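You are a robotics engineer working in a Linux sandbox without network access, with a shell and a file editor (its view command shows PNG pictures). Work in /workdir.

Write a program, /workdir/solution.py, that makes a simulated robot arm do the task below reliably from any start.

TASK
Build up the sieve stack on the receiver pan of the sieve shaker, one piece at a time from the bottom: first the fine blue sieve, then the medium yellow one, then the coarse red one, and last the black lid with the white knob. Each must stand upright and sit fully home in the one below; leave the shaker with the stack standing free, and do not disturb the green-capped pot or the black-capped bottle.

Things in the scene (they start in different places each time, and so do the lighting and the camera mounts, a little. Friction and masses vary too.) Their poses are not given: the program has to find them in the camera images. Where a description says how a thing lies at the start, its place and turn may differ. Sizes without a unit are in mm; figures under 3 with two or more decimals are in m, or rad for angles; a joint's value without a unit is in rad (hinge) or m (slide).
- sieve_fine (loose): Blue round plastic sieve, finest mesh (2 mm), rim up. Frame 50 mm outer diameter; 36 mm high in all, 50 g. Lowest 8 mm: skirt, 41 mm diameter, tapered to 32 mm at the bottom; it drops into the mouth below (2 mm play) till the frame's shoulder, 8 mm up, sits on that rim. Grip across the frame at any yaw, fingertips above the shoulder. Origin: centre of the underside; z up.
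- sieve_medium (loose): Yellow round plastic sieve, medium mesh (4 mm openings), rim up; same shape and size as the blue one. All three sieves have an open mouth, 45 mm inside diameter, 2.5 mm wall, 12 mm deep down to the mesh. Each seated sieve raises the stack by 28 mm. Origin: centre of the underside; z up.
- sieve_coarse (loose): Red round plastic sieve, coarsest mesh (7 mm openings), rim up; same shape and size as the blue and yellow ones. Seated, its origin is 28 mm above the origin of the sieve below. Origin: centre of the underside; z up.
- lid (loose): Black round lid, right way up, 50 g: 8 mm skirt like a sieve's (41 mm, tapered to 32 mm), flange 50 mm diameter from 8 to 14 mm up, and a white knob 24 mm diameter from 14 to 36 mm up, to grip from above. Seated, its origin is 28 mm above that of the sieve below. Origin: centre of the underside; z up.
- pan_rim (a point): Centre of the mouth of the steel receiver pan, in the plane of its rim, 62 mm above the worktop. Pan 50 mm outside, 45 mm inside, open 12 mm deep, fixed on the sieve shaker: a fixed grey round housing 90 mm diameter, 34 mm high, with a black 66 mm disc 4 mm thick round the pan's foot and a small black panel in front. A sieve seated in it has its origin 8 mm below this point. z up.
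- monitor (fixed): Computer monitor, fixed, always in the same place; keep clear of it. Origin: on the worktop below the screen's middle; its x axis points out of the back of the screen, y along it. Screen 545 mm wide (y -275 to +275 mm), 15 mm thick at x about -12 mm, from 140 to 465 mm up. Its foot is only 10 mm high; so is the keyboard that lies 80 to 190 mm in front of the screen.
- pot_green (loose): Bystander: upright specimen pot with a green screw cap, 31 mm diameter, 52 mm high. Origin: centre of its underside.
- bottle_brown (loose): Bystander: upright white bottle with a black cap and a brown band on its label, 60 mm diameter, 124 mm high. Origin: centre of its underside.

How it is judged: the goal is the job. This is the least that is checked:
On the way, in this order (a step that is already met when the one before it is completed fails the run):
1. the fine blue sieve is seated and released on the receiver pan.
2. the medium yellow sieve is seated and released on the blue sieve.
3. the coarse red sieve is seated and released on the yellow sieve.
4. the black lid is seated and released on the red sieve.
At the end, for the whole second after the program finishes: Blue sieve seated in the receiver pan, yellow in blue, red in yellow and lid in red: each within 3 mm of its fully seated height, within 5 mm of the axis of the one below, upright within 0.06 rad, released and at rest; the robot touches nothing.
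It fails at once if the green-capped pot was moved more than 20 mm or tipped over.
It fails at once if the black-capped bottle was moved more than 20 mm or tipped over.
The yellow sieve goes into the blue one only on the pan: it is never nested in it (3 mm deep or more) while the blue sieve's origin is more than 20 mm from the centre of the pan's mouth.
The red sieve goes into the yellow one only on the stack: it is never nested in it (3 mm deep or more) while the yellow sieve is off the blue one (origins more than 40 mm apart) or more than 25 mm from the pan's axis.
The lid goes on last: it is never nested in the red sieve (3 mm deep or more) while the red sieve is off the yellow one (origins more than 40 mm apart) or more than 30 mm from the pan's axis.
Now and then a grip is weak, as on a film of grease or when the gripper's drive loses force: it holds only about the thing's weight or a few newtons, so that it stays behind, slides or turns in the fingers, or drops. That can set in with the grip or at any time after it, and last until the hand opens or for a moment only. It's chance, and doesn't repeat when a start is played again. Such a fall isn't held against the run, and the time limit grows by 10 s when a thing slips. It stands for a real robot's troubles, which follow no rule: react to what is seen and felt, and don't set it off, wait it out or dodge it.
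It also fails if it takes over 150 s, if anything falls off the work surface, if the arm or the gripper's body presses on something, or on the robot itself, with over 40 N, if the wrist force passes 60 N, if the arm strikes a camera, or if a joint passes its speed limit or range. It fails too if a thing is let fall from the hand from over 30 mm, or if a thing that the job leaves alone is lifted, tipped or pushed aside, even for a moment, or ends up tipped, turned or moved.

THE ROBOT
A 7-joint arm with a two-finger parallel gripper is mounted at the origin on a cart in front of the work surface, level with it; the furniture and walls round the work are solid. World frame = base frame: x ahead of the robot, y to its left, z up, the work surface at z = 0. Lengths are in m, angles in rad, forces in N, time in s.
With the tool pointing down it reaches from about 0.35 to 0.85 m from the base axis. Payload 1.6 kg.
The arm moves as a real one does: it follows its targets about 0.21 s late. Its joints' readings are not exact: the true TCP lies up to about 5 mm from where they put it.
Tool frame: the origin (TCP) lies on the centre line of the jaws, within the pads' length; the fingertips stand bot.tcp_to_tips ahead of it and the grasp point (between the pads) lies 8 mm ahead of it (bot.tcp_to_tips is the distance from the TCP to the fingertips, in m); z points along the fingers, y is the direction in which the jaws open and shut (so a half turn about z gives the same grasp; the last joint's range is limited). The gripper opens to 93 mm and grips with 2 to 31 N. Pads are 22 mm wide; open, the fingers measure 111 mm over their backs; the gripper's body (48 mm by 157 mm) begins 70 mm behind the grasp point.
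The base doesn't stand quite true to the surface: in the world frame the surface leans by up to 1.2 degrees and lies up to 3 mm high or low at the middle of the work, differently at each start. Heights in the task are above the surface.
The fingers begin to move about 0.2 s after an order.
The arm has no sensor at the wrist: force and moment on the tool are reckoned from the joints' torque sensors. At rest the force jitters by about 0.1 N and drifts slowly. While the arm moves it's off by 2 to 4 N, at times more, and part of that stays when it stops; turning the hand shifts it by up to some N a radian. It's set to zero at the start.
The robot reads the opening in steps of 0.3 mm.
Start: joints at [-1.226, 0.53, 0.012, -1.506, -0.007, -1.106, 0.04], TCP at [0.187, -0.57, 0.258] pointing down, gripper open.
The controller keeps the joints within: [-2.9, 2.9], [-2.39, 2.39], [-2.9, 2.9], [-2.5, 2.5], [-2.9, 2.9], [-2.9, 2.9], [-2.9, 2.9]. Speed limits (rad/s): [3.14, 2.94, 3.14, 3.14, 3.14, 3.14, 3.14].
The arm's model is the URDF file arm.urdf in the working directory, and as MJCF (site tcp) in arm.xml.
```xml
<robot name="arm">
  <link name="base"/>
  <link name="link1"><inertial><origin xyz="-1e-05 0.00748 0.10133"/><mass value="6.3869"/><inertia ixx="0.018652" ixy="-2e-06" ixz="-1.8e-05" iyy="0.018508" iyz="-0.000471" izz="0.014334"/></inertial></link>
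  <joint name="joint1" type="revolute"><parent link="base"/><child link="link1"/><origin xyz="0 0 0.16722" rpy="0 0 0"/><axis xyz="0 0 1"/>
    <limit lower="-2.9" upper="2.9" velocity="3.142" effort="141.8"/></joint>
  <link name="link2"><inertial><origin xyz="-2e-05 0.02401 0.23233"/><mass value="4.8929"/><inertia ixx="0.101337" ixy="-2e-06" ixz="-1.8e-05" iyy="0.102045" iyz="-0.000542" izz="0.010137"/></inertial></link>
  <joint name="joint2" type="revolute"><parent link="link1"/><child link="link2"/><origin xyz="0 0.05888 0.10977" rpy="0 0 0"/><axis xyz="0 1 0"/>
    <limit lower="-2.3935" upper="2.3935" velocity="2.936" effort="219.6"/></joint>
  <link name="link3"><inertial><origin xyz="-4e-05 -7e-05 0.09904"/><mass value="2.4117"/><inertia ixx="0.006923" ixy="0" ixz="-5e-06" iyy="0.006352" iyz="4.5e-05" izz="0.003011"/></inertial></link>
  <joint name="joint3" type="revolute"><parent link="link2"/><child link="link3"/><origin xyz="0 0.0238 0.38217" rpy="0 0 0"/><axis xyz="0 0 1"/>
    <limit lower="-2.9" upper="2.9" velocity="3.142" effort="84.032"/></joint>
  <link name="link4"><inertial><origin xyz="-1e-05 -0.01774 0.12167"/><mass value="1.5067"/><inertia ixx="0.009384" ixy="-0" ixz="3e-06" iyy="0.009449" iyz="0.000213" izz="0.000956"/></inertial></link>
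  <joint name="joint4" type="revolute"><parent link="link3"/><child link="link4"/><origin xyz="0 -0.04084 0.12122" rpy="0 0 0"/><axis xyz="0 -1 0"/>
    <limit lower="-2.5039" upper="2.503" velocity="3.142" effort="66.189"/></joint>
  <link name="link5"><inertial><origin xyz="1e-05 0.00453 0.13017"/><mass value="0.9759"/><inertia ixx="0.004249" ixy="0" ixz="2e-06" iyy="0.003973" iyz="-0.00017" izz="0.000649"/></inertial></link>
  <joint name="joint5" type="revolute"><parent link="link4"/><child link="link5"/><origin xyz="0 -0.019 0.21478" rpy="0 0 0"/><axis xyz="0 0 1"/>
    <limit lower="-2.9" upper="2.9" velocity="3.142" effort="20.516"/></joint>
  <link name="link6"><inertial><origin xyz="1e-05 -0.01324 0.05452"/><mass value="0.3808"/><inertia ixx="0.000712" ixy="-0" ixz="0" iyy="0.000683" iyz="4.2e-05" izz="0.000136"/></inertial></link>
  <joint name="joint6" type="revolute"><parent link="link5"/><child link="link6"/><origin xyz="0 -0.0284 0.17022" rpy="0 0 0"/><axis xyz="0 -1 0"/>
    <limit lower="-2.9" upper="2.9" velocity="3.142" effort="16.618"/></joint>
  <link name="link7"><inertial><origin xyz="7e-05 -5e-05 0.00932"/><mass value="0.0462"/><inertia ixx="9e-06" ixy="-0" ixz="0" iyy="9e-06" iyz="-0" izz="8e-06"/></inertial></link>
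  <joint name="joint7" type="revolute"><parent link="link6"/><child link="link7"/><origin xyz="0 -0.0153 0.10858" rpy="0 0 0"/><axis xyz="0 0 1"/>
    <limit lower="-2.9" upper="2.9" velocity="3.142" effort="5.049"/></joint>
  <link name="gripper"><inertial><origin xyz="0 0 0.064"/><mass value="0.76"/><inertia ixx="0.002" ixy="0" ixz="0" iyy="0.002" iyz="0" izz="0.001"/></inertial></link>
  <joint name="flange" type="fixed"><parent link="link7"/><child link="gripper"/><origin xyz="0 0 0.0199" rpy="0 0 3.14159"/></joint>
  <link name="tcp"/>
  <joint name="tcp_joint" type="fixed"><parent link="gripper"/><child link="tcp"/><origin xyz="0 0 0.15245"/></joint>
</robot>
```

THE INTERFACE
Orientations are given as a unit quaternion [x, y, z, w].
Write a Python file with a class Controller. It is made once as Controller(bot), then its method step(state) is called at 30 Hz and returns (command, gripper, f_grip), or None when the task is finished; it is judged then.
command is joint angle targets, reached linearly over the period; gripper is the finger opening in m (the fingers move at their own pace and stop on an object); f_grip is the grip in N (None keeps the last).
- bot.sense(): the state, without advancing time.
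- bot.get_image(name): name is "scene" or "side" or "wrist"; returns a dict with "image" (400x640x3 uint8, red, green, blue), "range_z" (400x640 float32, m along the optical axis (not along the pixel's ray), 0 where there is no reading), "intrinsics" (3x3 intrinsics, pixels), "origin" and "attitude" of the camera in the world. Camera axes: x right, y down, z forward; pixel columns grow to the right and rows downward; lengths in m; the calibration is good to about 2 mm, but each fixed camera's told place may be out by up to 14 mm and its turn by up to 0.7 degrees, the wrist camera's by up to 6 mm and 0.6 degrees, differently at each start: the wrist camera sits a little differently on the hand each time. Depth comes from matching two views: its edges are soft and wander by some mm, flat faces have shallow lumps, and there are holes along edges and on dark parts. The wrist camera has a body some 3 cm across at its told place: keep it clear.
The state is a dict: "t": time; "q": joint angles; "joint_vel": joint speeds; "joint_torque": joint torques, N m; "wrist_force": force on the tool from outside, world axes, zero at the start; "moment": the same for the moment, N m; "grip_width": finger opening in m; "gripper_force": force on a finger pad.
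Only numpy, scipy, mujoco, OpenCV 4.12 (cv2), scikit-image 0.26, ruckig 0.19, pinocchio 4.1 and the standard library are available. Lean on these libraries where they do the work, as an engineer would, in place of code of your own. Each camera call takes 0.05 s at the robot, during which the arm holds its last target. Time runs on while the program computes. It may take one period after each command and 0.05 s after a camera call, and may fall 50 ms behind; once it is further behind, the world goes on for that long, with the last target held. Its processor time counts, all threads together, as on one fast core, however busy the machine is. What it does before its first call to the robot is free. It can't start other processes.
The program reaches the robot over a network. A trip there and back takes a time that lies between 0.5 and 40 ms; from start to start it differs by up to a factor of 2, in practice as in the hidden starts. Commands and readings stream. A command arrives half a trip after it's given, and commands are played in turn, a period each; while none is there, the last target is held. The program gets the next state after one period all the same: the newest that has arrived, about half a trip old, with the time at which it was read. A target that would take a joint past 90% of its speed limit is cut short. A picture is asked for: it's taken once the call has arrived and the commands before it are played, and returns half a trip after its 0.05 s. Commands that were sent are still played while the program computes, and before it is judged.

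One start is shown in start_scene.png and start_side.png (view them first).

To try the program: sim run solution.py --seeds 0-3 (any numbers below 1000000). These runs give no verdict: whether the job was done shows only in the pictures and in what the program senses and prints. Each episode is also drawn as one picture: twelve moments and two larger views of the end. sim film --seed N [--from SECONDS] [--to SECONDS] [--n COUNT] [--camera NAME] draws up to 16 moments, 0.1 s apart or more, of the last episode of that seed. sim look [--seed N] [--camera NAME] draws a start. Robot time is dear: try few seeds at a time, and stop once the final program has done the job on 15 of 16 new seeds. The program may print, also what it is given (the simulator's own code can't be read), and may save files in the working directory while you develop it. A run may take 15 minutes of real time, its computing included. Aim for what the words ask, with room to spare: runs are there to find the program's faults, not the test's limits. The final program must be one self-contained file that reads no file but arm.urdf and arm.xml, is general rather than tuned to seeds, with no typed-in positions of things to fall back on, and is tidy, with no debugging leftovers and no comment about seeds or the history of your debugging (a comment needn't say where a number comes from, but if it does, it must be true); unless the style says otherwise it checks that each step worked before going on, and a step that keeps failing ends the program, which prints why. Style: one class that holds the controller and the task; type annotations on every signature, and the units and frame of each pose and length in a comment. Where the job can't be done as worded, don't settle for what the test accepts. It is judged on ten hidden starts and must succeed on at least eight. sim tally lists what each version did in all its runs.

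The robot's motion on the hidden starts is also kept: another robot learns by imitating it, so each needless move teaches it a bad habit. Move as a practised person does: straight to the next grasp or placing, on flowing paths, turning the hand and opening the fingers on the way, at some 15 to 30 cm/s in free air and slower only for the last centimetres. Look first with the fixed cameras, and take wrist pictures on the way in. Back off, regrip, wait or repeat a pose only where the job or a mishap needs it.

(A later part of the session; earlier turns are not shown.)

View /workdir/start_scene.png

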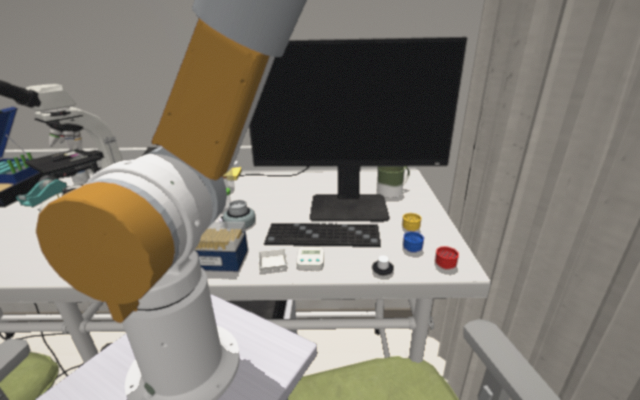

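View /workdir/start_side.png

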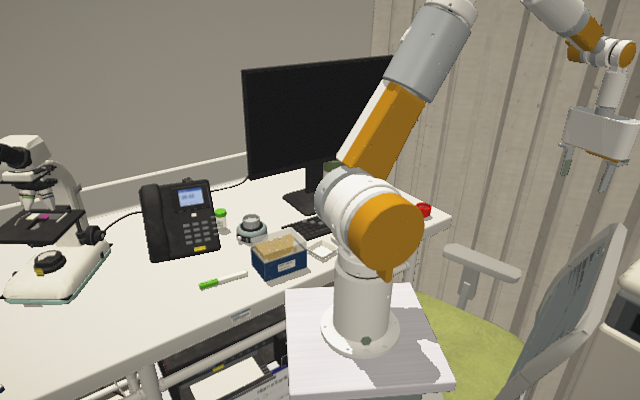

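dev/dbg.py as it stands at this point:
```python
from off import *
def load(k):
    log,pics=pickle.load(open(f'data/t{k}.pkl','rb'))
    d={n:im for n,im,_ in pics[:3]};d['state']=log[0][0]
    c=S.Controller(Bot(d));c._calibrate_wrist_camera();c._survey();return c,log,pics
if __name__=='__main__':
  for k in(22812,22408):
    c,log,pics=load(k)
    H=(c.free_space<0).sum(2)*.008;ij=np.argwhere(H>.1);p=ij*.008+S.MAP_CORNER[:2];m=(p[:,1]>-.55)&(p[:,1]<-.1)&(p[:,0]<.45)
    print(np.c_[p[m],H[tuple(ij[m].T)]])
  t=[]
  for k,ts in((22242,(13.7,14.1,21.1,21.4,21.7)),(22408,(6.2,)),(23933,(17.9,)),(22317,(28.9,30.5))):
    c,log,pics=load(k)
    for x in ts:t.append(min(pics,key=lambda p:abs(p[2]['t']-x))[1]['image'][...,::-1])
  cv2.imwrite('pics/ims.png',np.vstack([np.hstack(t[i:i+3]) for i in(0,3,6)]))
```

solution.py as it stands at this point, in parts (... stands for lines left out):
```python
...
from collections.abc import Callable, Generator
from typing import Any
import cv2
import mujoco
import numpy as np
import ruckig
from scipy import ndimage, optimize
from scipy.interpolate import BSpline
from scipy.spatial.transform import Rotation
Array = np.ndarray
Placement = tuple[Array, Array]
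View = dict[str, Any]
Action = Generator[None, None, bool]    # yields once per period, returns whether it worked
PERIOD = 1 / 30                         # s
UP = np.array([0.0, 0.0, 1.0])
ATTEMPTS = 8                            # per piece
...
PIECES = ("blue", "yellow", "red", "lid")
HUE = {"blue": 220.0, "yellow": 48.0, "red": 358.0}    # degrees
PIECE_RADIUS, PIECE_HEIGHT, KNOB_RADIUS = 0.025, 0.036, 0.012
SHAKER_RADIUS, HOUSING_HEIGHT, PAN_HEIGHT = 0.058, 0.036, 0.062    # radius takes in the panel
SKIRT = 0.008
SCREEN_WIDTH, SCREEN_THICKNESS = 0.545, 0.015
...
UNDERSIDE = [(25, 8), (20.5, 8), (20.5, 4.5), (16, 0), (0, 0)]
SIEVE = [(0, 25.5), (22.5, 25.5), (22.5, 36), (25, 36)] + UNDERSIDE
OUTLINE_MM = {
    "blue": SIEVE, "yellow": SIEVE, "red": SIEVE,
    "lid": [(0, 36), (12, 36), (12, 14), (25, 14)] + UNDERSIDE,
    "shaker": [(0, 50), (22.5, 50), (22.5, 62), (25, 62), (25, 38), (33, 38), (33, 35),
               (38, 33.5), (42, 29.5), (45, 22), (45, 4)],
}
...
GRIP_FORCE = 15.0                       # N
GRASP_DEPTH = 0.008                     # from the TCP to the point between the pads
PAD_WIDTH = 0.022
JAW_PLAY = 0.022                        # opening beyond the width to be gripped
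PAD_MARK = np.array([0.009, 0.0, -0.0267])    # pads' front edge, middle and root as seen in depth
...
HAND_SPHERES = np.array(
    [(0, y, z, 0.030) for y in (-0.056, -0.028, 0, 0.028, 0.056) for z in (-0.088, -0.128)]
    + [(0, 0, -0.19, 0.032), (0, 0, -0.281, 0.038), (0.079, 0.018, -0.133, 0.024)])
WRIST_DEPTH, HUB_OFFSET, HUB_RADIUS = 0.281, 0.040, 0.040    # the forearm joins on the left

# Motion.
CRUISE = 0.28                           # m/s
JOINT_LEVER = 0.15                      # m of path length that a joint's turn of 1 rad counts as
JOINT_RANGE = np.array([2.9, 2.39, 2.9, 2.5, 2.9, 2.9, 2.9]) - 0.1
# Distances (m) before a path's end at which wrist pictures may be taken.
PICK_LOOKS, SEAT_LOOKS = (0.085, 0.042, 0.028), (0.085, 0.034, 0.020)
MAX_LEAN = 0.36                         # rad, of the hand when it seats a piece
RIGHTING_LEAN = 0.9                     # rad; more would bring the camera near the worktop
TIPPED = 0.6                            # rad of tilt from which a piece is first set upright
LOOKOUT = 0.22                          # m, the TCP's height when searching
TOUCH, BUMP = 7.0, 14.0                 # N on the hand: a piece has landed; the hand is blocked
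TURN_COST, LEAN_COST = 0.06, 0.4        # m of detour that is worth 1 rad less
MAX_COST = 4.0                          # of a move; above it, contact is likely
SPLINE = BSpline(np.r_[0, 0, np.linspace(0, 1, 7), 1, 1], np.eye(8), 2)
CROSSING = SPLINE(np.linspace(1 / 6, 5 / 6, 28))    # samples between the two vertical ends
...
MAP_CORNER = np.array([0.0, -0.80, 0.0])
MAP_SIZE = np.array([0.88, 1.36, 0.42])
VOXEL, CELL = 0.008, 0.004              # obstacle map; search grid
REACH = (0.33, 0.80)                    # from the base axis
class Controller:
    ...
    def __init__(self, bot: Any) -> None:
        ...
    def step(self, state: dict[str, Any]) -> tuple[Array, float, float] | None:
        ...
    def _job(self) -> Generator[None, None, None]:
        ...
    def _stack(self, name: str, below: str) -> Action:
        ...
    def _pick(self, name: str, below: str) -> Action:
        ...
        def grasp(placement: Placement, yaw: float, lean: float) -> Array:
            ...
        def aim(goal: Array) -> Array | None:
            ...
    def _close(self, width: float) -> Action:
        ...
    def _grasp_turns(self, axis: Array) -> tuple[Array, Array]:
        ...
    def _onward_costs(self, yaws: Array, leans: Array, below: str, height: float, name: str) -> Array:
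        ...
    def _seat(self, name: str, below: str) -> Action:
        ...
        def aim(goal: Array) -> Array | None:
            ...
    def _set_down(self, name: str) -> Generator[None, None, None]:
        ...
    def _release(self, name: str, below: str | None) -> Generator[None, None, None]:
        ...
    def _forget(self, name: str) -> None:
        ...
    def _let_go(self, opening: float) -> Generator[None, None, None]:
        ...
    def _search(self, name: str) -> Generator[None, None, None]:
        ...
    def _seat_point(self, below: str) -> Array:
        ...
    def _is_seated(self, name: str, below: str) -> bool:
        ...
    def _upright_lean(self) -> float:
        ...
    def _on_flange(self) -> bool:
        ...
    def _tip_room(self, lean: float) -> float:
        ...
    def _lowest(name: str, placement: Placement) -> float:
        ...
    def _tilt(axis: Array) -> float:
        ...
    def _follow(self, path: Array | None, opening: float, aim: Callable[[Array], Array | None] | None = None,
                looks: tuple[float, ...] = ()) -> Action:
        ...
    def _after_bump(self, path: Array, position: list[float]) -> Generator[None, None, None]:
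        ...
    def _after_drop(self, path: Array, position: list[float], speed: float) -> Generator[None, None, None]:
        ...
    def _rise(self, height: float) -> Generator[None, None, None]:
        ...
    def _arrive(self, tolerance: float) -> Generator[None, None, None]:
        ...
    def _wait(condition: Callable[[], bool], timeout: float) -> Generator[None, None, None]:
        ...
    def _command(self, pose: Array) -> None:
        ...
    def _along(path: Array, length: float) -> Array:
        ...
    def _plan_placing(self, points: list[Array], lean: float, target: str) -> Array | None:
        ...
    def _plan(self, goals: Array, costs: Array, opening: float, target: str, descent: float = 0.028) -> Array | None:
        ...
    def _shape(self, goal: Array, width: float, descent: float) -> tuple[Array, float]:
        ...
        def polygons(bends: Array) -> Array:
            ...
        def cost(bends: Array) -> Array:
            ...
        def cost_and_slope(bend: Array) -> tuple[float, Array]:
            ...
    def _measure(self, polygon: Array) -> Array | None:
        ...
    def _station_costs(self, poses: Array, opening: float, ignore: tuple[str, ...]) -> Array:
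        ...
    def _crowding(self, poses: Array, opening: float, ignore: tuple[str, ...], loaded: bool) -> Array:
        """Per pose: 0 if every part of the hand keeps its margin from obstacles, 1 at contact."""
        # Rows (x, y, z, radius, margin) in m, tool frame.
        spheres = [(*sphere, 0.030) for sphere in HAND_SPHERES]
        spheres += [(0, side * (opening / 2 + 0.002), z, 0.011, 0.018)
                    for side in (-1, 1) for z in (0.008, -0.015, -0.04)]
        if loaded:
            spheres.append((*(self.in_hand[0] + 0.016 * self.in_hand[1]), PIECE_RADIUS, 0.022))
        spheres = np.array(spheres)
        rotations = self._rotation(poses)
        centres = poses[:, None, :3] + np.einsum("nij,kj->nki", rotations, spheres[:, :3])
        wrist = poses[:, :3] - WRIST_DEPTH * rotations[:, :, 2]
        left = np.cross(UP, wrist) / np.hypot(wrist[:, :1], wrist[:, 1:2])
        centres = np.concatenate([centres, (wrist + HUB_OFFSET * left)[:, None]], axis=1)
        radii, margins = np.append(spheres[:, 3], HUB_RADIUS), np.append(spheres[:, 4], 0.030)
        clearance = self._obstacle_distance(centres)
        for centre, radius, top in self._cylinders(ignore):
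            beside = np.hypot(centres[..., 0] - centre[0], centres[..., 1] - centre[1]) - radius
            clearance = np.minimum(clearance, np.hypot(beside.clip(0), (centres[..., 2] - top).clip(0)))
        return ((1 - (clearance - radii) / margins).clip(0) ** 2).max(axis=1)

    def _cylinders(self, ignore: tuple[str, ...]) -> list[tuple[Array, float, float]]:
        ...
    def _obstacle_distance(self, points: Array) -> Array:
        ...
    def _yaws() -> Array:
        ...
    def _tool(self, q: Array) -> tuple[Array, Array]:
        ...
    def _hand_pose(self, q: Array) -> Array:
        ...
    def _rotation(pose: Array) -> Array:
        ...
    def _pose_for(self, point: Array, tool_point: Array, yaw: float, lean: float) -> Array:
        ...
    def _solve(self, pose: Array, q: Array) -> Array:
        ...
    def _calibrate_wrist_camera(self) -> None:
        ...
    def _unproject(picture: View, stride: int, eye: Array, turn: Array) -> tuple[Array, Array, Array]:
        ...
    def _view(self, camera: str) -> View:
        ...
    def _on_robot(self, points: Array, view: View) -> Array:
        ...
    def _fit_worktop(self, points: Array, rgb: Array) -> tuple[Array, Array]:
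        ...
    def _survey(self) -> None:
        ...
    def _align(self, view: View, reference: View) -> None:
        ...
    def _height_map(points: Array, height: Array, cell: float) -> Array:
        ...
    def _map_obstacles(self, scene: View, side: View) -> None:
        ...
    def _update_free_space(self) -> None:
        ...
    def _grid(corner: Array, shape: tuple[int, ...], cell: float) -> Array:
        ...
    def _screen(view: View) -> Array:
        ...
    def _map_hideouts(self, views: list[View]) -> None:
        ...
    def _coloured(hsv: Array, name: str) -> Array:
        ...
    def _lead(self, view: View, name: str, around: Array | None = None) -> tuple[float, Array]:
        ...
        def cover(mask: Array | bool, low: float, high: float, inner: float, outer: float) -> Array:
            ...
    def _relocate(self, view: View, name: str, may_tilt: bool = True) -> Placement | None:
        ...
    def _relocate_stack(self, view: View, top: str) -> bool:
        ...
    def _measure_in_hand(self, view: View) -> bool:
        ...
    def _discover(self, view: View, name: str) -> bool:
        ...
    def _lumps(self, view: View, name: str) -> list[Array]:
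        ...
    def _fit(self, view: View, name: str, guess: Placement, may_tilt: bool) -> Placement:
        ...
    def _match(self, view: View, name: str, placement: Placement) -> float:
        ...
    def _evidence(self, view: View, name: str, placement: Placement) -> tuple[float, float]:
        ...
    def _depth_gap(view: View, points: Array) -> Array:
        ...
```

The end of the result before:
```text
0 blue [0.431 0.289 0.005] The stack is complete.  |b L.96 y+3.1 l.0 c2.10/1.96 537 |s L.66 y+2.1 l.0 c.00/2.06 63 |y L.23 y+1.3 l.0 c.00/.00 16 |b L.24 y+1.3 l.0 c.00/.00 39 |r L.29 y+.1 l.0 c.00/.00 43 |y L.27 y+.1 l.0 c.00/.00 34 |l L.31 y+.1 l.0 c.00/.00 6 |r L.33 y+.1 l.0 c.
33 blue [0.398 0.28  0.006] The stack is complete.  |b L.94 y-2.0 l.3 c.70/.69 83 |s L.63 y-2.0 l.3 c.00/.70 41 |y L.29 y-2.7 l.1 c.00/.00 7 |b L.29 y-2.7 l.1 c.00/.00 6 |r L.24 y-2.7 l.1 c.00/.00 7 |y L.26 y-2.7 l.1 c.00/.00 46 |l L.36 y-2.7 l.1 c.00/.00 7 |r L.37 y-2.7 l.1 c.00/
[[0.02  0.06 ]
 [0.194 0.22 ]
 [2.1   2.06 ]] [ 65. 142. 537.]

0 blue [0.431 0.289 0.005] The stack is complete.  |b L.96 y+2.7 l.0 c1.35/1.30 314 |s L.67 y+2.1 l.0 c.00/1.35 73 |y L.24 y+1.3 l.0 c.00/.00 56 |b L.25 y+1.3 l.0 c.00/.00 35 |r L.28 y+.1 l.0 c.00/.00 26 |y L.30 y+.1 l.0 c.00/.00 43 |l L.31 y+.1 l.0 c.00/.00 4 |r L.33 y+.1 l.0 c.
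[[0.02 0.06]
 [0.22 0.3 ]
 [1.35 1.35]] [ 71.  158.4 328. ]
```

```bash
cd /workdir; cat > dev/dbg9.py <<'E'
from dbg import *
c,log,pics=load(20678);o=c.things['blue'][0]
sh=c._shape;me=c._measure
def shape(g,w,d):
    p,v=sh(g,w,d);print(g,round(v,2),me(p) is not None,c._station_costs(g[None],w,('blue',)));print(p[3:5],c._crowding(S.CROSSING@p,w,(),False).round(1));return p,v
c._shape=shape
next(c._pick('blue','shaker'))
E
OPENBLAS_NUM_THREADS=1 python dev/dbg9.py
```

```text
[ 0.431  0.289  0.039 -1.35  -0.1  ] 0.2 False [0.38]
[[ 0.254 -0.311  0.209 -1.246 -0.033]
 [ 0.296  0.212  0.145 -0.868 -0.109]] [0.5 0.4 0.2 0.  0.  0.  0.  0.  0.  0.  0.  0.  0.  0.  0.  0.  0.  0.  0.  0.  0.  0.  0.1 0.1 0.1 0.2 0.2 0.2]
[ 0.431  0.289  0.04  -1.2    0.   ] 0.18 False [0.669]
[[ 0.254 -0.312  0.209 -1.2   -0.004]
 [ 0.294  0.208  0.145 -0.762 -0.044]] [0.5 0.4 0.2 0.  0.  0.  0.  0.  0.  0.  0.  0.  0.  0.  0.  0.  0.  0.  0.  0.  0.  0.  0.1 0.1 0.2 0.2 0.3 0.3]
[ 0.431  0.288  0.039 -1.2    0.1  ] 0.16 False [2.554]
[[ 0.249 -0.313  0.209 -1.22   0.025]
 [ 0.293  0.194  0.145 -0.823  0.026]] [0.5 0.4 0.2 0.  0.  0.  0.  0.  0.  0.  0.  0.  0.  0.  0.  0.  0.  0.  0.  0.  0.  0.2 0.6 0.8 0.8 0.9 1.2 1.3]
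[0.431 0.29  0.039 1.35  0.2  ] 0.26 False [2.656]
[[ 0.259 -0.313  0.209 -0.495  0.058]
 [ 0.218  0.172  0.145  1.507  0.229]] [0.5 0.4 0.2 0.  0.  0.  0.  0.  0.  0.  0.  0.  0.  0.  0.  0.  0.  0.  0.  0.  0.  0.  0.2 0.9 0.9 1.  0.9 1. ]
[0.431 0.289 0.04  2.7   0.   ] 0.02 True [2.69]
[[ 0.26  -0.312  0.209 -0.067  0.001]
 [ 0.304  0.027  0.145  1.514  0.   ]] [0.5 0.4 0.2 0.  0.  0.  0.  0.  0.  0.  0.  0.  0.  0.  0.  0.  0.  0.  0.  0.  0.  0.1 0.5 0.2 0.1 0.5 1.1 1.3]
```

```bash
cd /workdir; python - <<'E'
s=open('solution.py').read()
def rep(a,b):
    global s
    assert s.count(a)==1,a
    s=s.replace(a,b)
rep('''        clearance = self._obstacle_distance(centres)
''','''        clearance = self._obstacle_distance(centres)
        unfolded = np.linalg.norm(wrist - SHOULDER, axis=1) - FOLDED    # the elbow's limit acts as a wall
        clearance[:, -1] = np.minimum(clearance[:, -1], unfolded + HUB_RADIUS)
''')
rep("# Distances (m) before","SHOULDER = np.array([0.0, 0.0, 0.277])  # m, world frame\nFOLDED = 0.335                          # m from shoulder to wrist with the elbow near its limit\n# Distances (m) before")
open('solution.py','w').write(s)
E
export OPENBLAS_NUM_THREADS=1; python dev/dbg9.py; python dev/stress.py > b.txt & python dev/plans.py | grep -v complete | sed -E 's/ [0-9]+ \|/ |/g' | cut -c1-250 > a.txt; wait; cat b.txt; grep -E "c\.[2-9]|There|Stop" a.txt; sim run dev/trace.py --seeds 1003 | cut -c1-150 | grep -vE "hand True|see sh" | head -12
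```

View /workdir/pics/ims.png

```text
[ 0.431  0.289  0.039 -1.35  -0.1  ] 0.27 True [0.38]
[[ 0.298 -0.347  0.246 -1.461 -0.003]
 [ 0.305  0.21   0.183 -0.971 -0.102]] [0.5 0.4 0.2 0.  0.  0.  0.  0.  0.  0.  0.  0.  0.  0.  0.  0.  0.  0.  0.  0.  0.  0.  0.1 0.1 0.2 0.2 0.2 0.2]
0 blue [0.431 0.289 0.005] The stack is complete.  |b L1.03 y-1.4 l-.1 c.19/.46 57 |s L.71 y-1.4 l-.1 c.00/.19 222 |y L.23 y-1.8 l.0 c.00/.01 4 |b L.25 y-1.8 l.0 c.00/.00 54 |r L.29 y-.9 l.0 c.00/.00 53 |y L.27 y-.9 l.0 c.00/.00 46 |l L.31 y-.9 l.0 c.00/.01 4 |r L.33 y-.9 l.0 c.0
[[0.02  0.06 ]
 [0.19  0.226]
 [0.38  0.38 ]] [ 72. 149. 222.]
seed 1003: ran (27.39 s, 0.65 s of it while the program computed)
  peaks (forces smoothed over 0.04 s; joint_speed as a share of its limit): {'wrist_N': 6.58, 'joint_speed': 0.53}
  printed:
      0.0 plan blue len=1.03 zmax=0.272 yaw=-1.35 lean=-0.10 crowd=0.19/0.36 cpu=0.056
      4.4 see blue [0.428 0.291 0.002] d=[-2.8  2.7 -2.6] tilt=0.016 m=1.00
      5.7 plan shaker len=0.70 zmax=0.136 yaw=-0.90 lean=-0.12 crowd=0.00/0.19 cpu=0.228
     10.1 see blue [ 0.581 -0.245  0.051] d=[ 0.1 -0.1 -0.3] tilt=0.017 m=1.00
     10.1 SEAT blue True [ 0.2  0.3 -0. ]
     10.1 plan yellow len=0.25 zmax=0.141 yaw=-0.30 lean=0.00 crowd=0.00/0.00 cpu=0.040
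     11.2 see yellow [ 0.501 -0.329 -0.004] d=[6.6 5.  1.7] tilt=0.017 m=1.00
     12.5 plan blue len=0.25 zmax=0.164 yaw=-0.30 lean=-0.01 crowd=0.00/0.00 cpu=0.051
     13.8 see blue [ 0.579 -0.245  0.051] d=[-0.5 -0.5 -0. ] tilt=0.000 m=1.00
```

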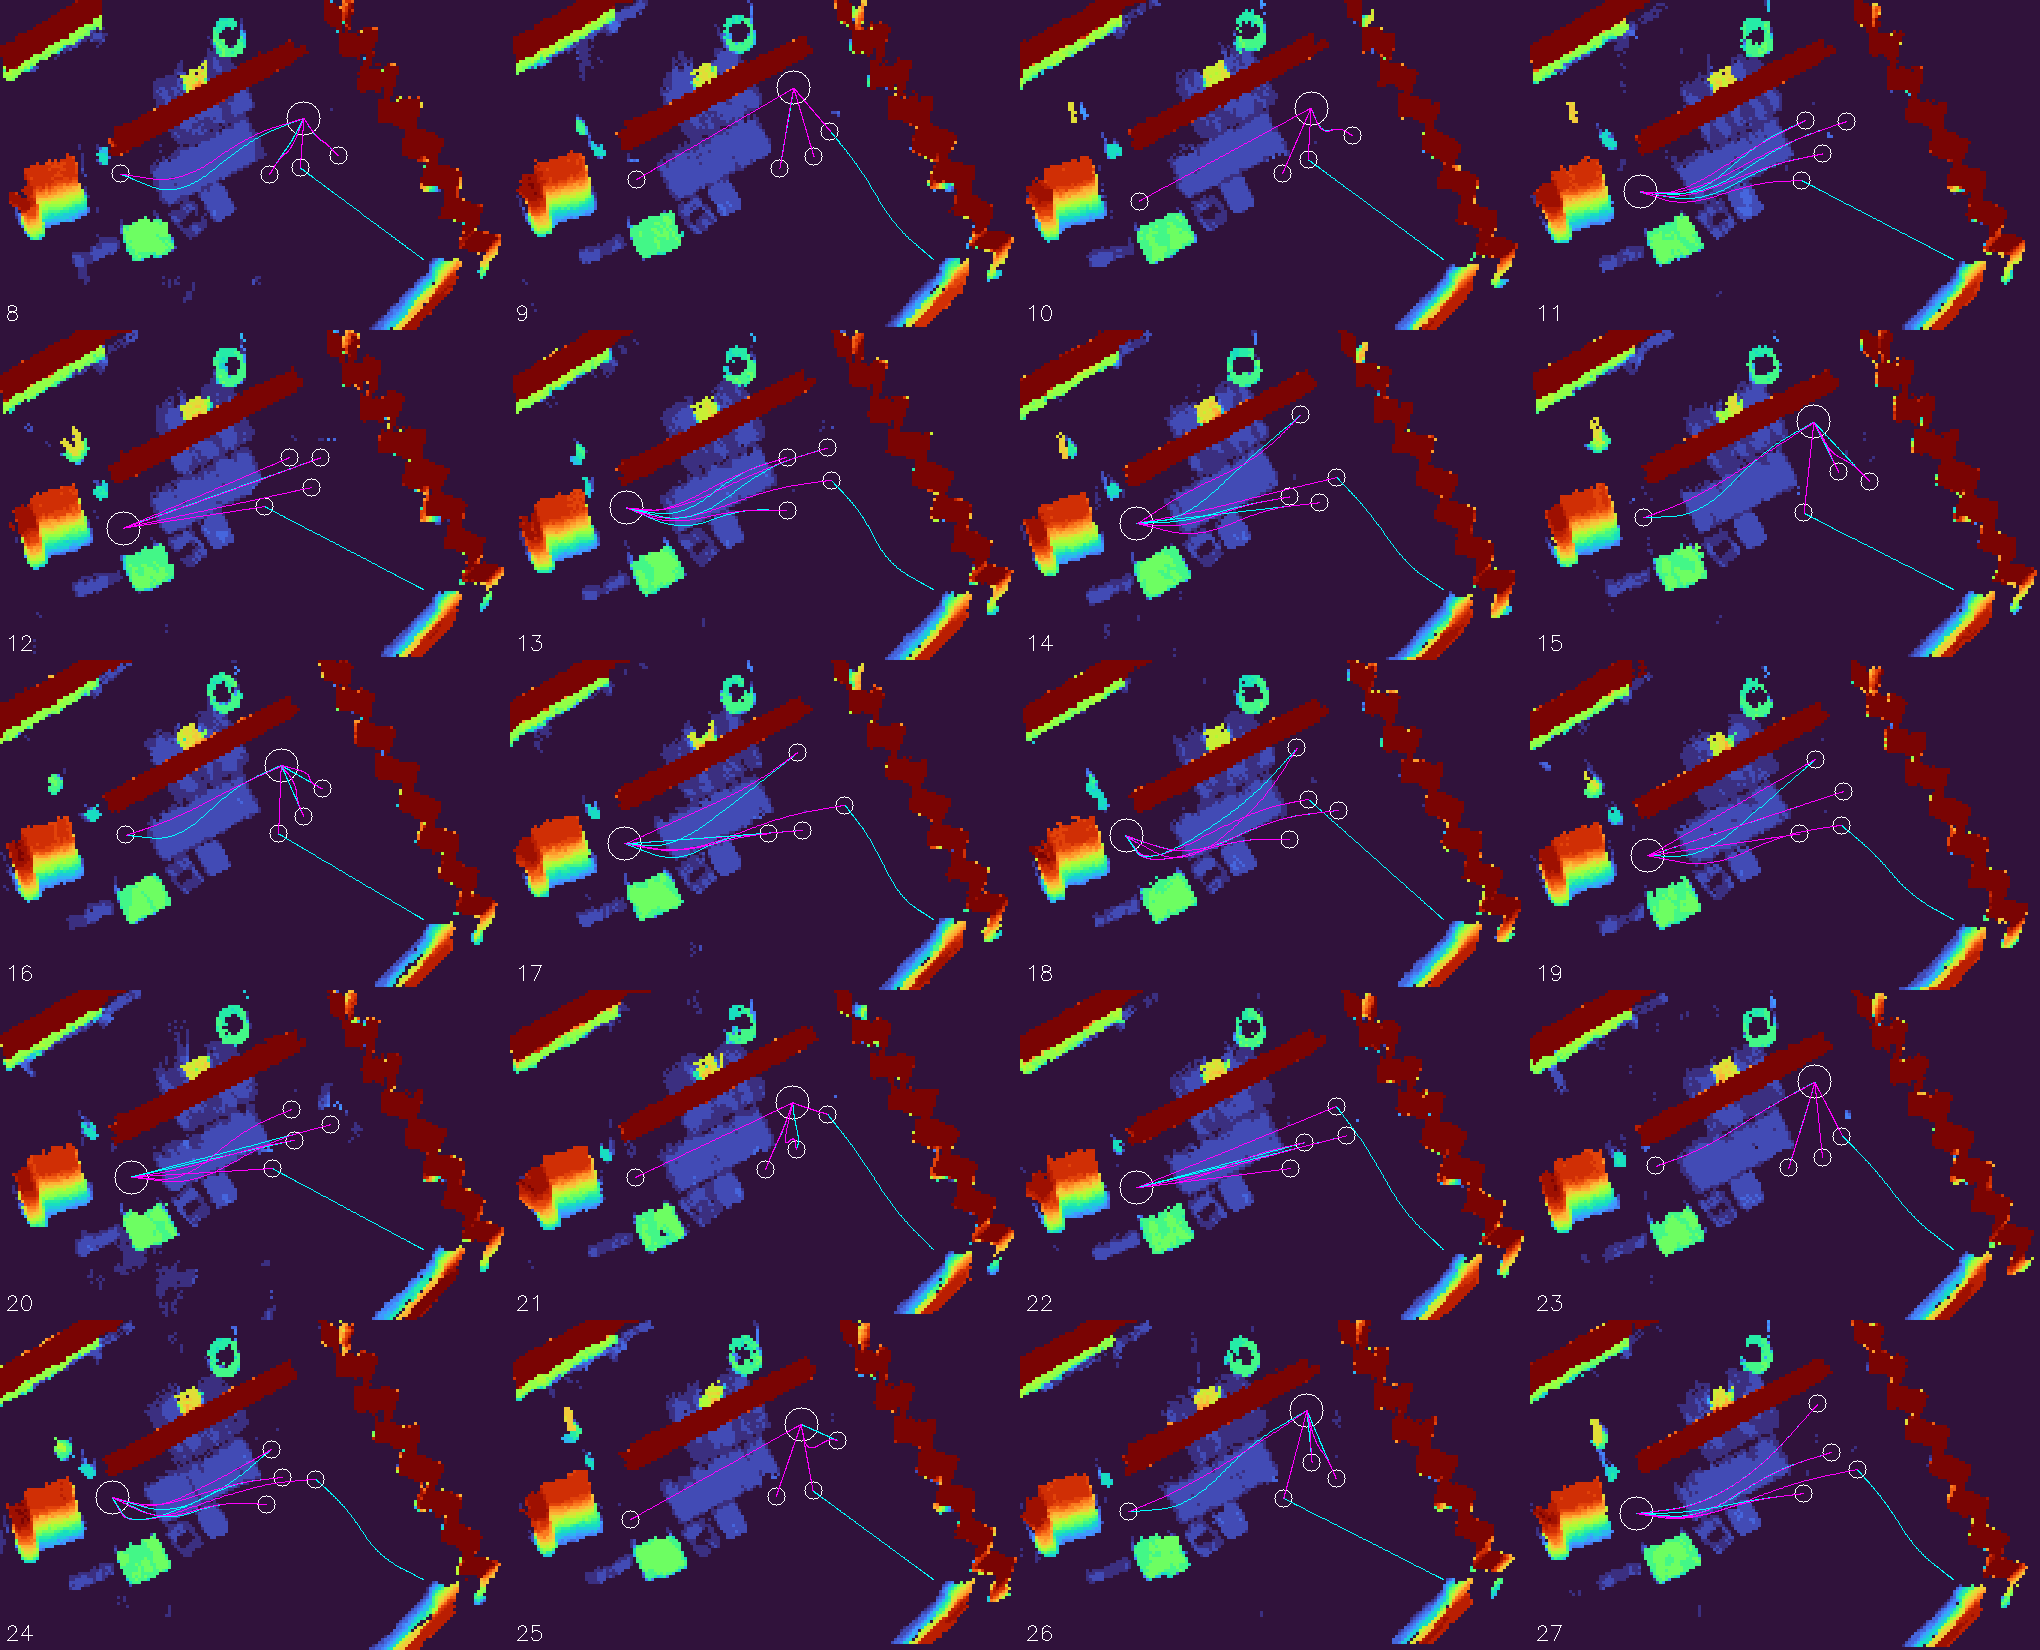

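```bash
cd /workdir; python - <<'E'
import ast,re
s=open('solution.py').read();t=ast.parse(s)
for n in ast.walk(t):
    if isinstance(n,ast.FunctionDef):
        if n.returns is None or any(a.annotation is None for a in n.args.args if a.arg!='self'):print('unannotated',n.name)
        if len(re.findall(r'\b'+n.name+r'\b',s))<2:print('unused',n.name)
for k in set(re.findall(r'\b[A-Z][A-Z_]{2,}\b',s)):
    if len(re.findall(r'\b'+k+r'\b',s))<2:print('once',k)
print([n.name for n in ast.walk(t) if isinstance(n,ast.ClassDef)],max(map(len,s.splitlines())),len(s.splitlines()),'seed' in s.lower())
E
sim run solution.py --seeds 2000-2007 | grep -v printed | cut -c1-150
```

```text
unused __init__
unused step
once DIST_WELSCH
once BFGS
once MORPH_GRADIENT
once RGB
once ICP
['Controller'] 119 1036 False
seed 2000: ran (32.92 s, 0.62 s of it while the program computed)
  peaks (forces smoothed over 0.04 s; joint_speed as a share of its limit): {'wrist_N': 4.5, 'joint_speed': 0.27}
    The stack is complete.
seed 2001: ran (34.93 s, 0.38 s of it while the program computed)
  peaks (forces smoothed over 0.04 s; joint_speed as a share of its limit): {'wrist_N': 5.65, 'joint_speed': 0.48}
    The yellow piece has slipped from the fingers.
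    The stack is complete.
seed 2002: ran (32.87 s, 0.61 s of it while the program computed)
  peaks (forces smoothed over 0.04 s; joint_speed as a share of its limit): {'wrist_N': 5.34, 'joint_speed': 0.45}
    The stack is complete.
seed 2003: ran (37.35 s, 0.53 s of it while the program computed)
  peaks (forces smoothed over 0.04 s; joint_speed as a share of its limit): {'wrist_N': 4.94, 'joint_speed': 0.54}
    The red piece has slipped from the fingers.
    The stack is complete.
seed 2004: ran (33.26 s, 0.41 s of it while the program computed)
  peaks (forces smoothed over 0.04 s; joint_speed as a share of its limit): {'wrist_N': 3.4, 'joint_speed': 0.3}
    The stack is complete.
seed 2005: ran (31.53 s, 1.52 s of it while the program computed)
  peaks (forces smoothed over 0.04 s; joint_speed as a share of its limit): {'wrist_N': 6.57, 'joint_speed': 0.59}
    The lid piece has slipped from the fingers.
    The stack is complete.
seed 2006: ran (27.42 s, 0.59 s of it while the program computed)
  peaks (forces smoothed over 0.04 s; joint_speed as a share of its limit): {'wrist_N': 6.55, 'joint_speed': 0.25}
    The stack is complete.
seed 2007: ran (32.69 s, 0.43 s of it while the program computed)
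  peaks (forces smoothed over 0.04 s; joint_speed as a share of its limit): {'wrist_N': 4.39, 'joint_speed': 0.58}
    The stack is complete.
seed 2000 drawn, picture: /workdir/pics/film_84_2000.png
seed 2001 drawn, picture: /workdir/pics/film_84_2001.png
seed 2002 drawn, picture: /workdir/pics/film_84_2002.png
seed 2003 drawn, picture: /workdir/pics/film_84_2003.png
seed 2004 drawn, picture: /workdir/pics/film_84_2004.png
seed 2005 drawn, picture: /workdir/pics/film_84_2005.png
seed 2006 drawn, picture: /workdir/pics/film_84_2006.png
seed 2007 drawn, picture: /workdir/pics/film_84_2007.png
8 run
```

```bash
cd /workdir; sim run solution.py --seeds 2008-2015 | grep -v printed | cut -c1-150; python - <<'E'
import cv2,glob,numpy as np
T=[]
for s in range(2000,2016):
    im=cv2.imread(sorted(glob.glob(f'pics/film_*_{s}.png'))[-1]);a=np.hstack([im[675:1125,130:430],im[675:1125,700:1100]]);cv2.putText(a,str(s),(5,40),0,1,(0,0,255),2);T.append(cv2.resize(a,None,fx=.72,fy=.72,interpolation=cv2.INTER_AREA))
cv2.imwrite('pics/ends.png',np.vstack([np.hstack(T[i:i+4]) for i in range(0,16,4)]))
E
```

View /workdir/pics/ends.png

```text
seed 2008: ran (32.67 s, 0.54 s of it while the program computed)
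  peaks (forces smoothed over 0.04 s; joint_speed as a share of its limit): {'wrist_N': 4.59, 'joint_speed': 0.25}
    The stack is complete.
seed 2009: ran (26.97 s, 0.41 s of it while the program computed)
  peaks (forces smoothed over 0.04 s; joint_speed as a share of its limit): {'wrist_N': 6.16, 'joint_speed': 0.52}
    The stack is complete.
seed 2010: ran (27.74 s, 0.46 s of it while the program computed)
  peaks (forces smoothed over 0.04 s; joint_speed as a share of its limit): {'wrist_N': 5.48, 'joint_speed': 0.58}
    The stack is complete.
seed 2011: ran (34.13 s, 0.71 s of it while the program computed)
  peaks (forces smoothed over 0.04 s; joint_speed as a share of its limit): {'wrist_N': 4.69, 'joint_speed': 0.55}
    The stack is complete.
seed 2012: ran (27.19 s, 0.38 s of it while the program computed)
  peaks (forces smoothed over 0.04 s; joint_speed as a share of its limit): {'wrist_N': 6.21, 'joint_speed': 0.27}
    The stack is complete.
seed 2013: ran (31.4 s, 0.44 s of it while the program computed)
  peaks (forces smoothed over 0.04 s; joint_speed as a share of its limit): {'wrist_N': 5.07, 'joint_speed': 0.33}
    The stack is complete.
seed 2014: ran (27.13 s, 0.42 s of it while the program computed)
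  peaks (forces smoothed over 0.04 s; joint_speed as a share of its limit): {'wrist_N': 5.7, 'joint_speed': 0.58}
    The stack is complete.
seed 2015: ran (32.45 s, 0.4 s of it while the program computed)
  peaks (forces smoothed over 0.04 s; joint_speed as a share of its limit): {'wrist_N': 3.84, 'joint_speed': 0.31}
    The stack is complete.
seed 2008 drawn, picture: /workdir/pics/film_92_2008.png
seed 2009 drawn, picture: /workdir/pics/film_92_2009.png
seed 2010 drawn, picture: /workdir/pics/film_92_2010.png
seed 2011 drawn, picture: /workdir/pics/film_92_2011.png
seed 2012 drawn, picture: /workdir/pics/film_92_2012.png
seed 2013 drawn, picture: /workdir/pics/film_92_2013.png
seed 2014 drawn, picture: /workdir/pics/film_92_2014.png
seed 2015 drawn, picture: /workdir/pics/film_92_2015.png
8 run
```

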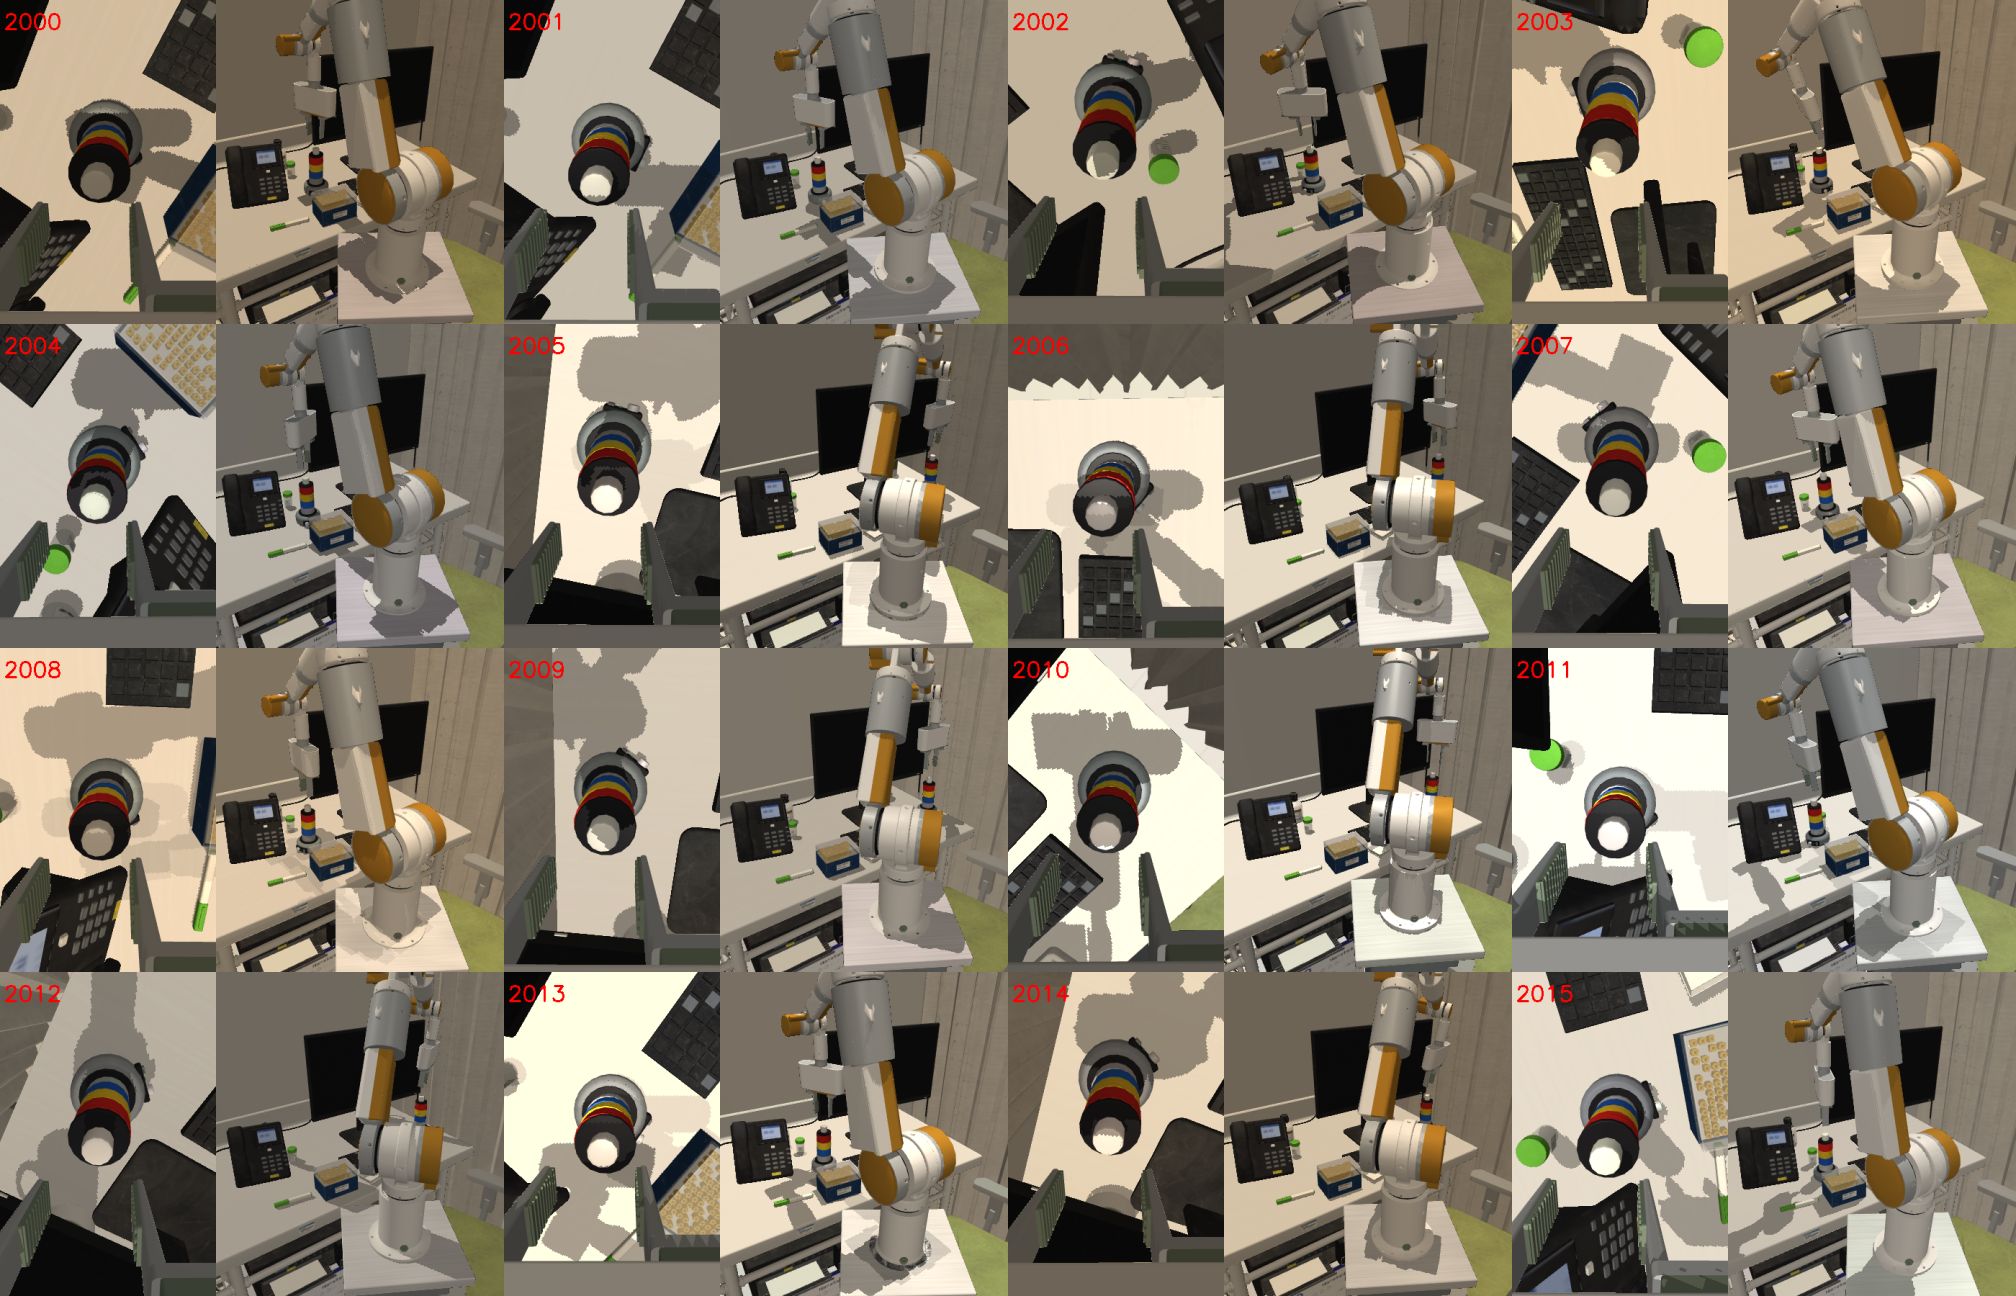

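```bash
cd /workdir; sim tally solution.py; rm -rf data dev __pycache__ run?.txt a.txt b.txt; ls
```

```text
version 1, dev/grab.py: 8 runs, on seeds 0-7; peak wrist force 0 N, highest fall 0 mm, largest shift of a thing to be left alone 0 mm
version 2, dev/grab.py: 20 runs, on seeds 8-27; peak wrist force 0 N, highest fall 0 mm, largest shift of a thing to be left alone 0 mm
version 3, dev/explore.py: 1 runs, on seeds 2; peak wrist force 2 N, highest fall 0 mm, largest shift of a thing to be left alone 0 mm
version 4, dev/trace.py: 15 runs, on seeds 0-2,8-19; peak wrist force 47 N, highest fall 0 mm, largest shift of a thing to be left alone 0 mm
version 5, dev/trace.py: 4 runs, on seeds 11,14-15,18; peak wrist force 6 N, highest fall 0 mm, largest shift of a thing to be left alone 0 mm
version 6, dev/tip.py: 6 runs, on seeds 1,4; peak wrist force 6 N, highest fall 3 mm, largest shift of a thing to be left alone 0 mm
version 7, dev/tip.py: 2 runs, on seeds 1,4; peak wrist force 6 N, highest fall 2 mm, largest shift of a thing to be left alone 0 mm
version 8, dev/blind.py: 2 runs, on seeds 8; peak wrist force 28 N, highest fall 0 mm, largest shift of a thing to be left alone 0 mm
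version 9, dev/trace.py: 10 runs, on seeds 20-27,1003; peak wrist force 10 N, highest fall 0 mm, largest shift of a thing to be left alone 0 mm
version 10, solution.py: 8 runs, on seeds 1000-1007; peak wrist force 14 N, highest fall 0 mm, largest shift of a thing to be left alone 0 mm
version 11, solution.py as it stands: 16 runs, on seeds 2000-2015; peak wrist force 7 N, highest fall 0 mm, largest shift of a thing to be left alone 0 mm
arm.urdf
arm.xml
pics
solution.py
start_scene.png
start_side.png
```

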